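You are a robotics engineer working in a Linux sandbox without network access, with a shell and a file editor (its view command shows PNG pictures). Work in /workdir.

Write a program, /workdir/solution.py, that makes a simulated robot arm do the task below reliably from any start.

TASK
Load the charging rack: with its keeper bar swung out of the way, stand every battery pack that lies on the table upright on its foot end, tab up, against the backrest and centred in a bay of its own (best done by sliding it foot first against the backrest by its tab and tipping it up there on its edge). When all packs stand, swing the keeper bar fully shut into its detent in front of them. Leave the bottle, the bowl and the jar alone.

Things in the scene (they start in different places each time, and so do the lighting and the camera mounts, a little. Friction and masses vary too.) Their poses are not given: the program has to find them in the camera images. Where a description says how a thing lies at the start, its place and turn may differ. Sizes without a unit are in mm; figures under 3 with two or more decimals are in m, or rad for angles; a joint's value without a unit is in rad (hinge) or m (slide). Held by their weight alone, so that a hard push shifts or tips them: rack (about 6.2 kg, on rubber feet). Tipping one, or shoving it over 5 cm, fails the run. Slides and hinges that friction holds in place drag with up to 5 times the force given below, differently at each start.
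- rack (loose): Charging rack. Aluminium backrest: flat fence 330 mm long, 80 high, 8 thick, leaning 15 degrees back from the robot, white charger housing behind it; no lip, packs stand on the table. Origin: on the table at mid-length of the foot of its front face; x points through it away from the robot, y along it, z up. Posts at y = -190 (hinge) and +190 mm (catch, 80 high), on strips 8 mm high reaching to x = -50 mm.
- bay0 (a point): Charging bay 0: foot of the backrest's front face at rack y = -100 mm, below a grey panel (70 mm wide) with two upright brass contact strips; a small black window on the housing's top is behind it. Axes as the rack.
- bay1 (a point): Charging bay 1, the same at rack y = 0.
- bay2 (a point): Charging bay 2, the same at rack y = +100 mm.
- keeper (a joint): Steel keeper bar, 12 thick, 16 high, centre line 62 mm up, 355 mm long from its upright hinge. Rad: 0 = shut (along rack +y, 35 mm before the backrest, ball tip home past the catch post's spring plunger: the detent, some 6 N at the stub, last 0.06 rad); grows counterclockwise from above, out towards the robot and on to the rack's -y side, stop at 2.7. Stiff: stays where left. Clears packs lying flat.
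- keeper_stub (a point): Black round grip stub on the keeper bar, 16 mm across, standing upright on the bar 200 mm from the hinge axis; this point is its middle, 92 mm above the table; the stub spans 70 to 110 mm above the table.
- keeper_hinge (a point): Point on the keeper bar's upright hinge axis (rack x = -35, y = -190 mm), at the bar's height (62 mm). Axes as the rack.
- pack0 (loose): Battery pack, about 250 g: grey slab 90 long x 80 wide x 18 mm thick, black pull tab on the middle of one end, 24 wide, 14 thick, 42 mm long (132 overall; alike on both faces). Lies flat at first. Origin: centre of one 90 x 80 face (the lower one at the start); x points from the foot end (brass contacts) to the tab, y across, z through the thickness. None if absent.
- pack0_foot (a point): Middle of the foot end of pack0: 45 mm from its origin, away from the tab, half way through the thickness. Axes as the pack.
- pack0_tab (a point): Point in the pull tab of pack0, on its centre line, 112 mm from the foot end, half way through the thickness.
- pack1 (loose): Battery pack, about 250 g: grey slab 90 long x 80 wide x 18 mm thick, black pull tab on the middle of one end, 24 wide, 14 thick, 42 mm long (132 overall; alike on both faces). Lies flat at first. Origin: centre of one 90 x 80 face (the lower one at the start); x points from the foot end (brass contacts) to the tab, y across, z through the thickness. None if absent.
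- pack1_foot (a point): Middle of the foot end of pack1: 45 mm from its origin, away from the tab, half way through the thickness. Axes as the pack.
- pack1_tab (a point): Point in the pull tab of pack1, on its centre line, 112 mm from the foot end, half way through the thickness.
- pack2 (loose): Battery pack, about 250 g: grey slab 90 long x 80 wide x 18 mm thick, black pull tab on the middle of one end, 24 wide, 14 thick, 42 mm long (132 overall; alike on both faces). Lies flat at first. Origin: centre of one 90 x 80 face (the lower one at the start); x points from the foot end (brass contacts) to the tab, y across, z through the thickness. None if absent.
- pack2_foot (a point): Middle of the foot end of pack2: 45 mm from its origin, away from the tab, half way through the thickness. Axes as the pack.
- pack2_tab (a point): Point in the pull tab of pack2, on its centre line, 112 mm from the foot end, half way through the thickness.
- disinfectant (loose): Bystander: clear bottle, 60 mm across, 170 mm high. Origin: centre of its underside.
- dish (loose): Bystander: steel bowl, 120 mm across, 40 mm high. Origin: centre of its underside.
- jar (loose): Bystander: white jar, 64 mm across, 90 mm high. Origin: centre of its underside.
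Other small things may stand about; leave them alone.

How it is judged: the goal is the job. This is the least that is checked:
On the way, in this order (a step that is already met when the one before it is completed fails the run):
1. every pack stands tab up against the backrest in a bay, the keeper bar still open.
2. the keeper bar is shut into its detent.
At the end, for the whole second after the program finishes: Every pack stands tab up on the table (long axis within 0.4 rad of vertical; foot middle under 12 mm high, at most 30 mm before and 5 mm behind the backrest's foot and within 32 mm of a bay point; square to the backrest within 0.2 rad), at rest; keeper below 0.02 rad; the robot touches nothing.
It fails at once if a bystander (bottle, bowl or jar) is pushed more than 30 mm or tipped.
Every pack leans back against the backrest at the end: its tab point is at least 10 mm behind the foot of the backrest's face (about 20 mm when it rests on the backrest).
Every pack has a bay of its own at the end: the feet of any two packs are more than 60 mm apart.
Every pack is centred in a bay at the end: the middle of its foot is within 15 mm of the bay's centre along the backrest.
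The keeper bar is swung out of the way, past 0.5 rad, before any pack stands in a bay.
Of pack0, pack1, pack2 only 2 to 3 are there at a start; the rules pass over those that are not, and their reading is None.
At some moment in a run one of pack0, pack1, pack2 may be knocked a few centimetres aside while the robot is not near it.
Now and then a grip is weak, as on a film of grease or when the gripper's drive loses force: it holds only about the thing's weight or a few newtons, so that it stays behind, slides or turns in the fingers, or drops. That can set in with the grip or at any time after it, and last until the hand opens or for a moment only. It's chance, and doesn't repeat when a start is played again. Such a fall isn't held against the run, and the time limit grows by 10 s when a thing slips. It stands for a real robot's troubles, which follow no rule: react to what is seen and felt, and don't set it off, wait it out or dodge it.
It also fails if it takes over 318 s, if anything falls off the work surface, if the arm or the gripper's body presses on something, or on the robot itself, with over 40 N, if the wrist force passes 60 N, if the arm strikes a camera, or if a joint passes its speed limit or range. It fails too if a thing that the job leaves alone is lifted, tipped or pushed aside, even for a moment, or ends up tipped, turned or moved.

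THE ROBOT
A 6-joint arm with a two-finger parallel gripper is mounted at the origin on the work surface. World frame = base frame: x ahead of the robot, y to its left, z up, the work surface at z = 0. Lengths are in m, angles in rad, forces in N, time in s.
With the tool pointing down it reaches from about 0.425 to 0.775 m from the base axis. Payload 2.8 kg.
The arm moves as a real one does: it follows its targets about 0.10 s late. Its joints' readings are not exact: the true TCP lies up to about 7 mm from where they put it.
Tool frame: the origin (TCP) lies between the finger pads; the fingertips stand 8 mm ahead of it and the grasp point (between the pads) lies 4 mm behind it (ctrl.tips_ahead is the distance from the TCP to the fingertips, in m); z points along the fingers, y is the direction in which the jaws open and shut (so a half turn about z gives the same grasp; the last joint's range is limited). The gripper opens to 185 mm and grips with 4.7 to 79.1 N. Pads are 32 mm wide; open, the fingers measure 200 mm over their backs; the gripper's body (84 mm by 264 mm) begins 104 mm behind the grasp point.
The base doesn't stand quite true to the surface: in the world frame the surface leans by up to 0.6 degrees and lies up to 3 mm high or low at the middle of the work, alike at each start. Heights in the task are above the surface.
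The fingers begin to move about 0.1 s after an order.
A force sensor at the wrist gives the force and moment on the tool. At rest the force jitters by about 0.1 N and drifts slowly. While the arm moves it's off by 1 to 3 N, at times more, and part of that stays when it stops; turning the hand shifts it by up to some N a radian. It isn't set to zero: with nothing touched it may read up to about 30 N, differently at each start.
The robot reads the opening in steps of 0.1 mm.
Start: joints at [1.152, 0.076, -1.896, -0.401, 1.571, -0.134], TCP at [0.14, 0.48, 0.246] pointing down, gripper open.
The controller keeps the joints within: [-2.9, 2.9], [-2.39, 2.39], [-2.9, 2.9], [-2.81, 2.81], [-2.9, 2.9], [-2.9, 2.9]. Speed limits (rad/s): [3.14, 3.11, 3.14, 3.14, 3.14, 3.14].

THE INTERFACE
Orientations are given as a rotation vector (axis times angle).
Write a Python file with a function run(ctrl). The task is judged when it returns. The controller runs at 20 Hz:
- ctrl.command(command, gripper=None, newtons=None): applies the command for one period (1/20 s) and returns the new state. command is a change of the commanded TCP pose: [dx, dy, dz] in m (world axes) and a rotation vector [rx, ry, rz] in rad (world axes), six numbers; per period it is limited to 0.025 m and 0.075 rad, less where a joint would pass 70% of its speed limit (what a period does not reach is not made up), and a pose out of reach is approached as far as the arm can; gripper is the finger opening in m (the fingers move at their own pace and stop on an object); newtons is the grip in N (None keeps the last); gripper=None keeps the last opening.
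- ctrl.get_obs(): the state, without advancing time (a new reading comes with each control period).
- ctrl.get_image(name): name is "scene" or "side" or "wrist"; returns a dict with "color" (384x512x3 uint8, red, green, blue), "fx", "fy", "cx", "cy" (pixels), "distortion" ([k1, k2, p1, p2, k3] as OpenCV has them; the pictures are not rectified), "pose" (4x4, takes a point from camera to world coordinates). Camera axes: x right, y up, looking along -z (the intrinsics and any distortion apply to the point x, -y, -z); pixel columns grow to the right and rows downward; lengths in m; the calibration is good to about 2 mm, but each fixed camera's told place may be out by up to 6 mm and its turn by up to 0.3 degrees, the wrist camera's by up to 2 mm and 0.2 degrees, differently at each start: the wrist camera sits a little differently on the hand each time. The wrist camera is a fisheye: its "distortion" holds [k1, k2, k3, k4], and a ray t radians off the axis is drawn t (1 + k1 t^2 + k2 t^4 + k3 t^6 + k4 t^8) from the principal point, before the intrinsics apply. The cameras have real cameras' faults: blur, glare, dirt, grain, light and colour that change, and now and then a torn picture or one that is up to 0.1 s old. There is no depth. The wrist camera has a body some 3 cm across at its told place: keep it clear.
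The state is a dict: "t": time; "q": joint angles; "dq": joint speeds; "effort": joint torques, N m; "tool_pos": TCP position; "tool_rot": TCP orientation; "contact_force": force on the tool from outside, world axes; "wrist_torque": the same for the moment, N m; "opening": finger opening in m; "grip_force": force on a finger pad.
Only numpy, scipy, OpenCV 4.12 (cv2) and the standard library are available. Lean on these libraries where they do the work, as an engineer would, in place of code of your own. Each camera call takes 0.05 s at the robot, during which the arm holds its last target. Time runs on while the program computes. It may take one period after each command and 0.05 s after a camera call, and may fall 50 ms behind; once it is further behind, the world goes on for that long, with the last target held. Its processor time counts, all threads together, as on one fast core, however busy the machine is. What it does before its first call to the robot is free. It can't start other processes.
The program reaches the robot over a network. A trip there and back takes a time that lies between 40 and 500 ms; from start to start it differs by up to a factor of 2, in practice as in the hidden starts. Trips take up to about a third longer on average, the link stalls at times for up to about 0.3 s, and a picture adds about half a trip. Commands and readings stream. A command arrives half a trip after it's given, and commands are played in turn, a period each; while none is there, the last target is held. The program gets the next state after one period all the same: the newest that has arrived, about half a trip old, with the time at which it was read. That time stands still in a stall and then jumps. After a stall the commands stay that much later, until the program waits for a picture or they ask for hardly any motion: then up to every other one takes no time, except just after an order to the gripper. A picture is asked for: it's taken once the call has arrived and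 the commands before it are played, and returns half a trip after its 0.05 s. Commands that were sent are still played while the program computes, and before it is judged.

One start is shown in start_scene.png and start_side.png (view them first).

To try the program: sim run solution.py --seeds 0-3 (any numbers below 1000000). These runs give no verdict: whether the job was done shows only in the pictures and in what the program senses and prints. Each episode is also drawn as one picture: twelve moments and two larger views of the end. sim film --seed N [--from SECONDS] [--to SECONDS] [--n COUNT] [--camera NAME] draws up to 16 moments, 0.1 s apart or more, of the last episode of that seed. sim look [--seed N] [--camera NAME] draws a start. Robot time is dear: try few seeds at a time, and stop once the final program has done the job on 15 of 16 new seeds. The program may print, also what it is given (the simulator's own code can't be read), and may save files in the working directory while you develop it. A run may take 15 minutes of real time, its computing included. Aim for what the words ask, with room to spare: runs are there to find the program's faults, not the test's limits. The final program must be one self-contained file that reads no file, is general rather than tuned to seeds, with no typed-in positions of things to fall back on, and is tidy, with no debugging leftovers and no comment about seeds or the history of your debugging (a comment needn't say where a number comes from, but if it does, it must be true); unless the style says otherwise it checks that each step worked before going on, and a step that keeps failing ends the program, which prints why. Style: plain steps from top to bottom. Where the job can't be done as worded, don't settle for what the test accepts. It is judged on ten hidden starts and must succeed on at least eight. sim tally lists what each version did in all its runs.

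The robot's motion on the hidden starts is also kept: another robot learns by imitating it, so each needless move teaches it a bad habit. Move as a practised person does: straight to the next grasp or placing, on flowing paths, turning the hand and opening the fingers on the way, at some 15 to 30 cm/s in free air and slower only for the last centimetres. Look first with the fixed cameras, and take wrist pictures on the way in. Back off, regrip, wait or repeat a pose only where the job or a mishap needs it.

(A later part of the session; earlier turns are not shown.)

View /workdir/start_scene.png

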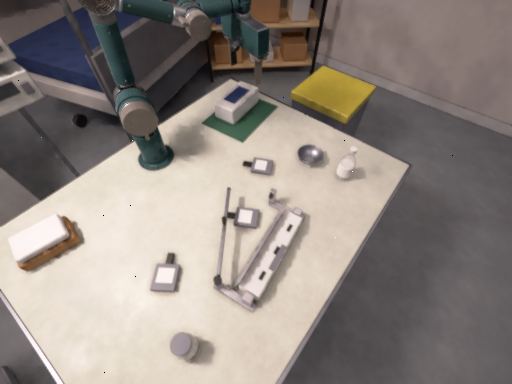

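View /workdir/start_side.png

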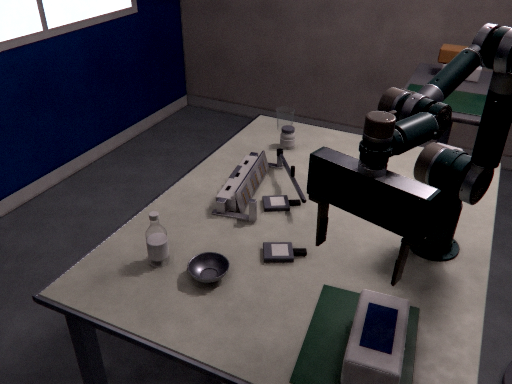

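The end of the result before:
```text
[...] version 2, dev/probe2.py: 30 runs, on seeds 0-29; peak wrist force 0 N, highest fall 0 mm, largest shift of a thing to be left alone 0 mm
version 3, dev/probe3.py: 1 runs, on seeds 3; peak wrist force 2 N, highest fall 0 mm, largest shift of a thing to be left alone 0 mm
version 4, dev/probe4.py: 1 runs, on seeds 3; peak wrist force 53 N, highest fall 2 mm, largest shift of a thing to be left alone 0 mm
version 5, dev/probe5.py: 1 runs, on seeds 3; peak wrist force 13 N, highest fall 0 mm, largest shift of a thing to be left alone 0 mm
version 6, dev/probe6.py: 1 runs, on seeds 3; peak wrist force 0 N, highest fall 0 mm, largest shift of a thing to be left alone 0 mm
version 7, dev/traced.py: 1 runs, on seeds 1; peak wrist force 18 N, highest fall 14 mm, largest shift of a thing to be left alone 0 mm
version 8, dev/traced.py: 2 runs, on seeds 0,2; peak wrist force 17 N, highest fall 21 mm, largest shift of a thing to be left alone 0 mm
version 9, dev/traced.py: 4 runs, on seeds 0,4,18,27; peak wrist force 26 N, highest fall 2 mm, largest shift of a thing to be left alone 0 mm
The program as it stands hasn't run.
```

```bash
cd /workdir && sed -n 328,600p solution.py
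```

```bash
cd /workdir && sed -n 600,860p solution.py
```

```text
        prior = np.r_[(guess - values) / leeway, np.zeros(len(views))]
        change = np.zeros(len(prior))
        for tolerance in (reach, 0.6 * reach, 0.3 * reach, 0.3 * reach):
            robust = weights / (1 + ((wanted - rows @ change) / tolerance) ** 2) / 0.25
            change = np.linalg.solve(rows.T @ (robust[:, None] * rows) + np.eye(len(prior)), rows.T @ (robust * wanted) + prior)
        values = values + change[:count] * leeway
    return values, np.array([view.support(model(values, view.eye), in_sight) for view in views])


def table_grid(area, cell, height):
    xs, ys = (np.arange(low, high, cell) for low, high in area)
    return np.dstack([*np.meshgrid(xs, ys), np.full((len(ys), len(xs)), height)])


@lru_cache(maxsize=None)
def stencil_spectra(name, rows, columns):
    """Fourier transforms of a flat pattern's edge normals, one pair for each of its yaws."""
    marks, yaws = PATTERNS[name]
    spectra = []
    for yaw in yaws:
        turned = placed(marks, turn(yaw), -turn(yaw) @ marks.at.mean(axis=0))
        column, row = np.round(turned.at[:, :2] / CELL).astype(int).T
        stencil = np.zeros((rows, columns, 2), np.float32)
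        np.add.at(stencil, (row, column), turned.light[:, :2] / len(row))
        spectra.append([cv2.dft(part) for part in cv2.split(stencil)])
    return spectra


def sweep(views, name, area, height, count, slack=1):
    """The likeliest places [x, y, yaw] of a flat pattern, sought in the pictures redrawn from above.

    The views may disagree by slack cells."""
    marks, yaws = PATTERNS[name]
    grid = table_grid(area, CELL, height)
    size = [cv2.getOptimalDFTSize(side + 16) for side in grid.shape[:2]]
    scores = np.zeros((len(yaws), *grid.shape[:2]), np.float32)
    for view in views:
        pixels = view.project(grid)
        field = np.zeros((*size, 2), np.float32)
        field[:len(grid), :len(grid[0])] = edge_field(sample(view.grey, pixels))[0] * sample(view.clear, pixels)[..., None]
        picture = [cv2.dft(part) for part in cv2.split(field)]
        for score, stencil in zip(scores, stencil_spectra(name, *size)):
            product = sum(cv2.mulSpectrums(a, b, 0, conjB=True) for a, b in zip(picture, stencil))
            match = cv2.idft(product, flags=cv2.DFT_SCALE | cv2.DFT_REAL_OUTPUT)[:len(grid), :len(grid[0])]
            score += cv2.dilate(match, np.ones((slack, slack)))
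    best, places = scores.max(axis=0), []
    for _ in range(count):
        row, column = np.unravel_index(best.argmax(), best.shape)
        yaw = yaws[scores[:, row, column].argmax()]
        places.append(np.r_[(grid[row, column] - turn(yaw) @ marks.at.mean(axis=0))[:2], yaw])
        cv2.circle(best, (int(column), int(row)), round(0.04 / CELL), -1, cv2.FILLED)
    return places


# ---------------------------------------------------------------- finding the things

WORK_AREA = ((0.20, 0.90), (-0.66, 0.66))


def strongest(supports):
    """Several views' supports as one, in which a view that is blocked or dazzled counts for little."""
    return np.linalg.norm(np.maximum(supports, 0), 3, axis=0)


def shifted(shape, shifts):
    shape = Edges(*(field[shape.weight > 0] for field in shape))
    return shape._replace(at=shape.at + shifts[:, None])


def locate(view, model, guess, within, leeway, in_sight=0.7):
    """A thing's pose in one view and its support, sought within a distance of the guess."""
    shifts = table_grid(((-within, within + 1e-6),) * 2, within / 5, 0).reshape(-1, 3)
    shift = shifts[view.support(shifted(model(guess, view.eye), shifts), in_sight).argmax()]
    pose, support = fit([view], model, guess + [*shift, 0], leeway, in_sight, rough=True)
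    return pose, support[0]


def locate_rack(view, guess, within, leeway, filled=()):
    return locate(view, lambda rack, eye: rack_edges(rack, eye, filled), guess, within, leeway, in_sight=0.12)


def find_keeper(view, rack, angles):
    """The support for each keeper angle, allowing for the hinge being a little off."""
    sideways = (keeper_point(rack, angles + np.pi / 2, 1) - to_world(rack, HINGE))[:, None]
    shape = keeper_edges(rack, angles, view.eye)
    return np.max([view.support(shape._replace(at=shape.at + off * sideways)) for off in (-0.004, 0, 0.004)], axis=0)


def find_lying_packs(view, area, height, count):
    """The likeliest packs lying flat in one picture, as (pose, support). Not every face has a label."""
    found = []
    for x, y, yaw in sweep([view], "pack", area, height + PACK_THICKNESS, count):
        pack, support = locate(view, lying_edges, np.array([x, y, height, yaw]), 0.01, [0.01, 0.01, 0.004, 0.15])
        slab, tab, label = (view.support(weighted(lying_edges(pack, view.eye), PART == part)) for part in range(3))
        found.append((pack, max(min(support, max(slab, label) + 0.2), min(slab, tab) - 0.1)))
    return found


def leaning(gap):
    """How far a pack leans back when it rests on the backrest with its foot a gap before it."""
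    return np.arctan(np.tan(LEAN) + gap / BACKREST_HEIGHT)


def find_stance(views, rack, stances, ys):
    """The best fit of a standing pack (see standing_edges), from some (x, lean) and some y, and its support.

    A shadow before the foot looks like a wider gap, so narrow gaps are preferred."""
    shifts, found = np.outer(ys, turn(rack[3]) @ Y), []
    for labelled in (False, True):
        def model(stance, eye):
            return standing_edges(rack, stance, eye, labelled)
        support = strongest([[view.support(shifted(model((x, 0, lean), view.eye), shifts), 0.6) for x, lean in stances] for view in views])
        best, along = np.unravel_index((support + 4 * np.array(stances)[:, :1]).argmax(), support.shape)
        stance, support = fit(views, model, [stances[best][0], ys[along], stances[best][1]], [0.001, 0.002, 0.015], 0.6)
        found.append((stance, strongest(support)))
    return max(found, key=lambda item: item[1] + 4 * item[0][0])


def find_leaning(views, rack, bay):
    """A quick search for a pack that leans on the backrest near the middle of a bay; None if there is none."""
    stances = [(-gap, leaning(gap)) for gap in (0, 0.003, 0.006, 0.01, 0.014)]
    stance, support = find_stance(views, rack, stances, BAYS[bay] + np.arange(-0.016, 0.017, 0.002))
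    return stance if support > 0.55 else None


def find_any_stance(views, rack, bay):
    """How a pack stands in or near a bay, whether it leans, rocks or rests on the keeper; None if none does."""
    stances = [(-gap, lean) for gap in (0, 0.006, 0.013, 0.021) for lean in np.arange(leaning(gap), -0.2, -0.03)]
    stances += [(-gap, leaning(gap)) for gap in (0.027, 0.033, 0.04, 0.048)]
    ys = BAYS[bay] + np.arange(-0.045, 0.046, 0.003)
    stance, support = find_stance(views, rack, stances, ys[abs(ys) < 0.14])
    return stance if support > 0.62 else None


def tab_position(stance, distance):
    """The point of a standing pack's centre line at a distance from its foot, in the rack's frame."""
    x, y, lean = stance
    return np.array([x, y, 0]) + pack_axes(0, np.pi / 2 + lean) @ [-distance, 0, -PACK_THICKNESS / 2]


def stands_well(stance, bay):
    return (stance is not None and abs(stance[1] - BAYS[bay]) < 0.011 and stance[0] > -0.009
            and tab_position(stance, 0.112)[0] > 0.014)


def find_bystanders(views, rack, packs):
    """The bottle, bowl and jar as (base, radius, height); one that can't be made out is left out."""
    bases = table_grid(((0.3, 0.86), WORK_AREA[1]), 0.009, rack[2]).reshape(-1, 3)
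    local, (angle, radius) = to_local(rack, bases), keeper_polar(rack, bases)
    free = (np.hypot(*bases.T[:2]) > 0.45) & (abs(local[:, 1]) > 0.26) & ~((radius < 0.38) & (angle > 0) & (angle < 2.4))
    for pack in packs:
        free &= np.linalg.norm(bases - pack_point(pack, 0.055), axis=1) > 0.07
    bases = bases[free]
    kinds = [(bowl_edges, 0.060, 0.040), (jar_edges, 0.032, 0.090), (bottle_edges, 0.030, 0.170)]
    support = np.array([np.mean([view.support(model(bases[:, None], view.eye)) for view in views], axis=0)
                        for model, _, _ in kinds])
    found = []
    while support.max() > 0.42:
        kind, place = np.unravel_index(support.argmax(), support.shape)
        found.append((bases[place], *kinds[kind][1:]))
        support[kind] = 0
        support[:, np.linalg.norm(bases - bases[place], axis=1) < kinds[kind][1] + 0.045] = 0
    return found


class Scene:
    """What is known of the table. Each fixed camera is shifted so that it agrees on where the rack is."""

    def __init__(self, ctrl):
        self.ctrl = ctrl
        self.lying, self.filled, self.doubtful, self.bystanders = [], set(), set(), []
        self.count = 2          # there are at least this many packs
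        for _ in range(4):
            views = [View(ctrl.get_image(name)) for name in ("scene", "side")]
            fits = [[locate_rack(view, np.array([x, y, 0, yaw]), 0.013, [0.01, 0.01, 0.001, 0.04]) for view in views]
                    for x, y, yaw in sweep(views, "rack", WORK_AREA, 0.048, 3, slack=5)]
            racks, support = map(np.array, zip(*max(fits, key=lambda pair: pair[0][1] + pair[1][1])))
            self.rack = np.average(racks, axis=0, weights=support ** 2)
            self.rack_seen_at = dict(zip(("scene", "side"), racks[:, :3]))
            for view, rack in zip(views, racks):
                view.eye = view.eye + self.rack[:3] - rack[:3]
            angles = np.arange(0, 2.7, 0.015)
            keeper_support = strongest([find_keeper(view, self.rack, angles) for view in views])
            self.keeper = angles[keeper_support.argmax()]
            if support.mean() > 0.4 and keeper_support.max() > 0.55:
                break
        else:
            raise Failure("the rack and its keeper can't be made out in the pictures")
        self.update_lying(views)
        self.bystanders = find_bystanders(views, self.rack, self.lying)

    def view(self, name):
        return View(self.ctrl.get_image(name), self.rack[:3] - self.rack_seen_at[name])

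    def move_rack(self, rack):
        """Takes a better pose of the rack; what the fixed cameras placed moves along."""
        shift = rack[:3] - self.rack[:3]
        self.rack = rack
        for pack in self.lying:
            pack[:3] += shift
        self.bystanders = [(base + shift, radius, height) for base, radius, height in self.bystanders]

    def could_lie_at(self, pack):
        middle = pack_point(pack, 0.05)
        x, y, _ = to_local(self.rack, middle)
        return (np.hypot(*middle[:2]) > 0.3 and not (x > -0.02 and abs(y) < 0.22)
                and all(np.linalg.norm(middle - base) > radius + 0.015 for base, radius, _ in self.bystanders))

    def note_lying(self, found, least_support):
        """Notes packs that were found, and keeps those that may have been hidden. True if none was."""
        seen = []
        for pack, support in sorted(found, key=lambda item: -item[1]):
            if support > least_support and self.could_lie_at(pack) and all(apart(pack, other) > 0.045 for other in seen):
                seen.append(pack)
        hidden = list(self.lying)
        for distance, new, old in sorted((apart(a, b), i, k) for i, a in enumerate(seen) for k, b in enumerate(self.lying)):
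            if distance < 0.08 and hidden[old] is not None and not any(seen[new] is match for match in hidden):
                hidden[old] = seen[new]
        hidden = [old for old in hidden if not any(old is pack for pack in seen)]
        self.lying = (seen + hidden)[:len(BAYS)]
        return not hidden

    def update_lying(self, views):
        return self.note_lying([found for view in views for found in find_lying_packs(view, WORK_AREA, self.rack[2], 5)], 0.67)

    def update_near(self, view):
        """Notes the packs in a wrist picture, and returns them."""
        x, y, _ = view.eye
        found = find_lying_packs(view, ((x - 0.24, x + 0.24), (y - 0.24, y + 0.24)), self.rack[2], 4)
        self.note_lying(found, 0.55)
        return [pack for pack in self.lying if any(pack is other for other, _ in found)]

    def forget(self, pack):
        self.lying = [other for other in self.lying if other is not pack]

    def survey(self):
        if not self.update_lying([self.view("scene")]):
            self.update_lying([self.view("side")])

    def all_stand(self, *more_views):
        views = [self.view("scene"), self.view("side")]
        self.update_lying(views)
        self.doubtful |= {bay for bay in self.filled if not stands_well(find_leaning([*views, *more_views], self.rack, bay), bay)}
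        return not self.doubtful and not (self.lying and len(self.filled) < len(BAYS))


def pack_point(pack, distance):
    """The point of the table under a lying pack's centre line, at a distance from its foot."""
    return to_world(pack, -distance * X)


def apart(pack, other):
    return np.linalg.norm((pack_point(pack, 0.05) - pack_point(other, 0.05))[:2])


# ---------------------------------------------------------------- the arm

PERIOD = 0.05
FREE_SPEED, TURN_SPEED = 0.28, 1.2
TRAVEL_HEIGHT = 0.175
OVER_TABS = 0.150       # from this height up the fingertips clear standing packs and the stub
CLOSEST_REACH = 0.41
READY_OPENING = 0.046


def curve(controls, degree=2, count=120):
    """A smooth path from the first pose to the last, drawn towards those between."""
    controls = np.array(controls, float)
    degree = min(degree, len(controls) - 1)
    knots = np.r_[np.zeros(degree), np.linspace(0, 1, len(controls) - degree + 1), np.ones(degree)]
    return BSpline(knots, controls, degree)(np.linspace(0, 1, count))
```

```text

def hand_pose(point, yaw):
    """A pose of the hand pointing down, its yaw chosen within the last joint's range."""
    bearing = np.arctan2(point[1], point[0])
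    return np.r_[point, bearing + np.clip(wrap(yaw - bearing), -2.65, 2.65)]


class Arm:
    """The hand always points down; its pose is [x, y, z, yaw], yaw towards the wrist camera."""

    def __init__(self, ctrl):
        self.ctrl = ctrl
        self.state = ctrl.get_obs()
        self.target = self.pose

    @property
    def pose(self):
        ahead = Rotation.from_rotvec(self.state["tool_rot"]).apply(X)
        return hand_pose(self.state["tool_pos"], np.arctan2(ahead[1], ahead[0]))

    @property
    def opening(self):
        return self.state["opening"]

    @property
    def force(self):
        return np.array(self.state["contact_force"])

    def step(self, target, opening=None, newtons=None):
        change = target - self.target
        self.state = self.ctrl.command([*change[:3], 0, 0, change[3]], gripper=opening, newtons=newtons)
        self.target = np.array(target)

    def hold(self, seconds, opening=None, newtons=None):
        for _ in range(round(seconds / PERIOD)):
            self.step(self.target, opening, newtons)

    def follow(self, path, speed=FREE_SPEED, end_speed=0.1, opening=None, newtons=None, stop=None):
        """Runs along a path, easing in and out. False if stop() or a collision ended it early."""
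        path = np.vstack([self.target, path])
        lengths = np.linalg.norm(np.diff(path[:, :3], axis=0), axis=1)
        remaining = np.cumsum(lengths[::-1])[::-1] - lengths / 2
        speeds = np.minimum(speed, end_speed + 4 * np.maximum(remaining - end_speed / 5, 0))
        times = np.r_[0, np.cumsum(np.maximum(lengths / speeds, abs(np.diff(path[:, 3])) / TURN_SPEED) + 1e-9)]
        window = np.hanning(11)[1:-1]
        ticks = np.arange(-3, times[-1] / PERIOD + 5) * PERIOD
        poses = np.column_stack([np.interp(ticks, times, column) for column in path.T])
        at_rest = self.force
        for pose in convolve1d(poses, window / window.sum(), axis=0, mode="nearest"):
            self.step(pose, opening, newtons)
            opening = newtons = None
            if np.linalg.norm(self.force - at_rest) > 30:
                self.give_way()
                return False
            if stop and stop():
                return False
        return True

    def give_way(self):
        """Takes the target back to where the hand was last felt to be."""
        start, end = self.target, self.pose
        count = int(np.max(abs(end - start) / [0.012, 0.012, 0.012, 0.06])) + 1
        for pose in np.linspace(start, end, count + 1)[1:]:
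            self.step(pose)

    def travel(self, goal):
        """Rises clear, then arcs over everything and down to the goal."""
        start = self.target
        if np.linalg.norm((goal - start)[:2]) < 0.02 and abs(goal[3] - start[3]) < 0.2:
            controls = [start, np.r_[start[:2], max(start[2], goal[2]), start[3]], goal]
        else:
            middle = (start + goal) / 2
            middle[:2] *= max(1, 0.5 / np.hypot(*middle[:2]))
            middle[2] = max(middle[2], TRAVEL_HEIGHT)
            controls = [start, middle, goal]
            if start[2] < OVER_TABS:
                controls[1:1] = [np.r_[start[:2], height, start[3]] for height in (OVER_TABS - 0.01, TRAVEL_HEIGHT)]
            if goal[2] < TRAVEL_HEIGHT - 0.02:
                controls.insert(-1, np.r_[goal[:2], TRAVEL_HEIGHT, goal[3]])
        if not self.follow(curve(controls), opening=READY_OPENING):
            raise Failure("the hand ran into something on its way")

    def descend(self, goal):
        above = np.r_[goal[:2], goal[2] + 0.7 * (self.target[2] - goal[2]), goal[3]]
        if not self.follow(curve([self.target, above, (above + goal) / 2, goal]), end_speed=0.04):
            self.follow([self.target + [0, 0, 0.002, 0]])

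    def feel_down(self, goal):
        """Creeps down where the fingertips may land on something, and stops just above it if they do."""
        self.hold(0.3)
        at_rest = self.force
        if not self.follow([goal], 0.005, 0.005, stop=lambda: self.force[2] - at_rest[2] > 3):
            self.give_way()
            self.follow([self.target + [0, 0, 0.002, 0]])

    def close(self, newtons):
        self.hold(0.1, 0.0, newtons)

    def gripped(self, width):
        """Waits for the closing fingers; True if they stop on something of this width."""
        for _ in range(24):
            self.hold(PERIOD)
            if self.holds(width) and self.state["grip_force"] > 2:
                return True
        return self.holds(width)

    def holds(self, width):
        return abs(self.opening - width) < 0.003

    def release(self, opening=READY_OPENING):
        self.hold(0.15, opening)

    def look(self, settle=0.2):
        self.hold(settle)
        view = View(self.ctrl.get_image("wrist"))
        self.state = self.ctrl.get_obs()
        view.mask_hand(self.pose, self.opening)
        return view


# ---------------------------------------------------------------- planning

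GRIP_AT = 0.117         # from a pack's foot to the middle of the pads
GRIP_HEIGHT = 0.012     # of the TCP on a lying pack: the fingertips clear the table by 4 mm
SLIDE_LIFT, LOW_CARRY, HIGH_CARRY = 0.004, 0.040, 0.100
STAND_OFF = 0.014
LEAST_OPEN = 1.5        # the keeper angle that leaves every bay free

# Upright cylinders (x, y, radius, bottom, top) in the hand's frame that cover the held pack, the fingers
# and the gripper's body.
PACK_PARTS = np.array([(GRIP_AT - x, y, 0.016, 0, 0.025) for x in (0.014, 0.045, 0.076) for y in (-0.026, 0, 0.026)]
                      + [(x, 0, 0.012, 0, 0.025) for x in (-0.003, 0.016)])
HAND_AND_PACK = np.vstack([PACK_PARTS, [(0, y, 0.018, 0, 0.11) for y in (-0.016, 0.016)],
                           [(0, y, 0.025, 0.105, 0.2) for y in (-0.045, 0.045)],
                           [(0, y, 0.048, 0.115, 0.2) for y in (-0.1, -0.05, 0, 0.05, 0.1)]])
OPEN_FINGERS = np.array([(x, y, 0.005, 0, 0.11) for x in (-0.012, 0, 0.012) for y in (-0.027, 0.027)])


def box(pose, x, y, *size):
    """A rounded box (x, y, yaw, half length, half width, radius, bottom, top) at a place in a pose's frame."""
    return (*to_world(pose, [x, y, 0])[:2], pose[3], *size)


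def pack_boxes(scene, moving):
    """The lying packs other than the moving one."""
    return [box(pack, x, 0, half_length, half_width, 0, 0, PACK_THICKNESS) for pack in scene.lying if pack is not moving
            for x, half_length, half_width in ((-0.045, 0.045, 0.04), (-0.111, 0.021, 0.012))]


def obstacles(scene, moving):
    rack = scene.rack
    keeper = np.r_[to_world(rack, HINGE), rack[3] + scene.keeper]
    boxes = [box(rack, 0.055, 0, 0.055, 0.165, 0, 0, 0.08),
             box(rack, 0.025, -0.19, 0.075, 0.012, 0, 0, 0.08), box(rack, 0.022, 0.188, 0.078, 0.018, 0, 0, 0.08),
             box(keeper, 0, BAR_LENGTH / 2, 0, BAR_LENGTH / 2, 0.007, 0.054, 0.07),
             box(keeper, 0, STUB_RADIUS, 0, 0, 0.008, 0.054, 0.11)]
    boxes += [box(rack, 0.005, BAYS[bay], 0.025, 0.04, 0, 0, 0.13) for bay in scene.filled]
    boxes += [(*base[:2], 0, 0, 0, radius + 0.006, 0, height) for base, radius, height in scene.bystanders]
    return boxes + pack_boxes(scene, moving)


def clearances(path, boxes, lift=0.0, parts=HAND_AND_PACK):
    """For each pose (x, y, yaw) of the hand, its parts' least distance to each box (at most 1 m)."""
    boxes, path = np.reshape(boxes, (-1, 8)), np.reshape(path, (-1, 3))
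    places = (path[:, :1] + 1j * path[:, 1:2]) + np.exp(1j * path[:, 2:]) * (parts[:, 0] + 1j * parts[:, 1])
    local = (places[..., None] - boxes[:, 0] - 1j * boxes[:, 1]) * np.exp(-1j * boxes[:, 2])
    x, y = abs(local.real) - boxes[:, 3], abs(local.imag) - boxes[:, 4]
    distance = np.hypot(np.maximum(x, 0), np.maximum(y, 0)) + np.minimum(np.maximum(x, y), 0) - boxes[:, 5] - parts[:, 2:3]
    level = (parts[:, 3:4] + lift < boxes[:, 7]) & (parts[:, 4:5] + lift > boxes[:, 6])
    return np.where(level, distance, 1).min(axis=1)


def grip_place(pack):
    return hand_pose(pack_point(pack, GRIP_AT), pack[3])[[0, 1, 3]]


def bay_place(rack, bay):
    return np.r_[to_world(rack, [-GRIP_AT - STAND_OFF, BAYS[bay], 0])[:2], rack[3]]


def is_piled(scene, pack):
    """Whether a pack lies on or under another, or on something else."""
    overlap = np.any(clearances(grip_place(pack), pack_boxes(scene, pack), parts=PACK_PARTS) < -0.008)
    return overlap or pack[2] - scene.rack[2] > 0.005 + 0.02 * np.linalg.norm((pack - scene.rack)[:2])


def fingers_blocked(scene, pack):
    """Whether the open fingers would come down on another pack."""
    return np.any(clearances(grip_place(pack), pack_boxes(scene, pack), parts=OPEN_FINGERS) < 0.002)


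def plan_path(boxes, start, goal, lift):
    """A short, smooth path (x, y, yaw) of the hand with a pack that keeps clear of the boxes, or None."""
    blend = curve(np.eye(6), 3, 36)
    ends = clearances([start, goal], boxes, lift)
    margin = np.minimum(0.022, np.linspace(*ends, len(blend)) + 0.1 * np.sin(np.linspace(0, np.pi, len(blend)))[:, None])
    reach = min(CLOSEST_REACH, np.hypot(*start[:2]))

    def path_of(middle):
        return blend @ np.vstack([start, middle.reshape(-1, 3), goal])

    def costs(middle):
        path = path_of(middle)
        return np.r_[(np.diff(path, axis=0) * [1, 1, 0.12]).ravel(), 4 * (np.diff(path, 2, axis=0) * [1, 1, 0.12]).ravel(),
                     4 * np.maximum(margin - clearances(path, boxes, lift), 0).ravel(),
                     np.maximum(reach - np.hypot(*path.T[:2]), 0)]

    for back in (0, 0.1):
        guess = np.linspace(start, goal, 6)[1:-1] - back * X
        path = path_of(least_squares(costs, guess.ravel(), x_scale=np.tile([1, 1, 8], 4), ftol=0.005, max_nfev=20).x)
        clear = np.all(clearances(path, boxes, lift) > np.minimum(0.008, ends.min(axis=0) - 0.003))
        if clear and np.hypot(*path.T[:2]).min() > reach - 0.025:
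            return path
    return None


def plan_move(scene, pack, goal):
    """A path for a pack and how high to lift it: it slides if it can, and is carried if not. None if neither."""
    if np.any(clearances(goal, pack_boxes(scene, pack)) < 0.003):
        return None
    boxes, start = obstacles(scene, pack), grip_place(pack)
    across_keeper = keeper_gap(scene, pack, scene.keeper) < 0
    for lift in [SLIDE_LIFT, LOW_CARRY, HIGH_CARRY][2 if across_keeper else 1 if is_piled(scene, pack) else 0:]:
        path = plan_path(boxes, start, goal, max(0, lift - 0.012))
        if path is not None:
            return path, lift
    return None


def parking_place(scene, pack):
    """The nearest free place that leaves the way into every bay open."""
    spots = table_grid(((0.3, 0.6), (-0.36, 0.37)), 0.02, 0).reshape(-1, 3)
    places = np.column_stack([spots[:, :2], np.arctan2(spots[:, 1], spots[:, 0])])
    room = clearances(places, obstacles(scene, pack) + [box(scene.rack, -0.07, 0, 0.07, 0.13, 0, 0, 0.02)]).min(axis=1)
    usable = (np.hypot(*spots.T[:2]) > CLOSEST_REACH + 0.01) & (keeper_polar(scene.rack, spots)[0] < scene.keeper)
    cost = np.linalg.norm(places[:, :2] - grip_place(pack)[:2], axis=1) + 10 * np.maximum(0.025 - room, 0)
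    return places[usable][cost[usable].argmin()]


def bays_for(scene):
    """The lying packs, each with its bay, nearest first; bays go to the packs in their order along the rack."""
    free = [bay for bay in range(len(BAYS)) if bay not in scene.filled]
    packs = sorted(scene.lying[:len(free)], key=lambda pack: to_local(scene.rack, pack_point(pack, 0.06))[1])

    def distance(pack, bay):
        return np.linalg.norm(to_local(scene.rack, pack[:3]) - BAYS[bay] * Y)
    bays = min(combinations(free, len(packs)), key=lambda bays: sum(map(distance, packs, bays)))
    return sorted(zip(packs, bays), key=lambda pair: distance(*pair))


def choose_pack(scene):
    """The top pack of a pile, else the nearest that can slide to its bay, else the nearest."""
    piled = [pack for pack in scene.lying if is_piled(scene, pack)]
    if piled:
        return max(piled, key=lambda pack: pack[2] - 0.003 * fingers_blocked(scene, pack))
    pairs = sorted(bays_for(scene), key=lambda pair: fingers_blocked(scene, pair[0]))
    for pack, bay in pairs if len(pairs) > 1 else ():
        move = plan_move(scene, pack, bay_place(scene.rack, bay))
        if move and move[1] == SLIDE_LIFT:
            return pack
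    return pairs[0][0]
```

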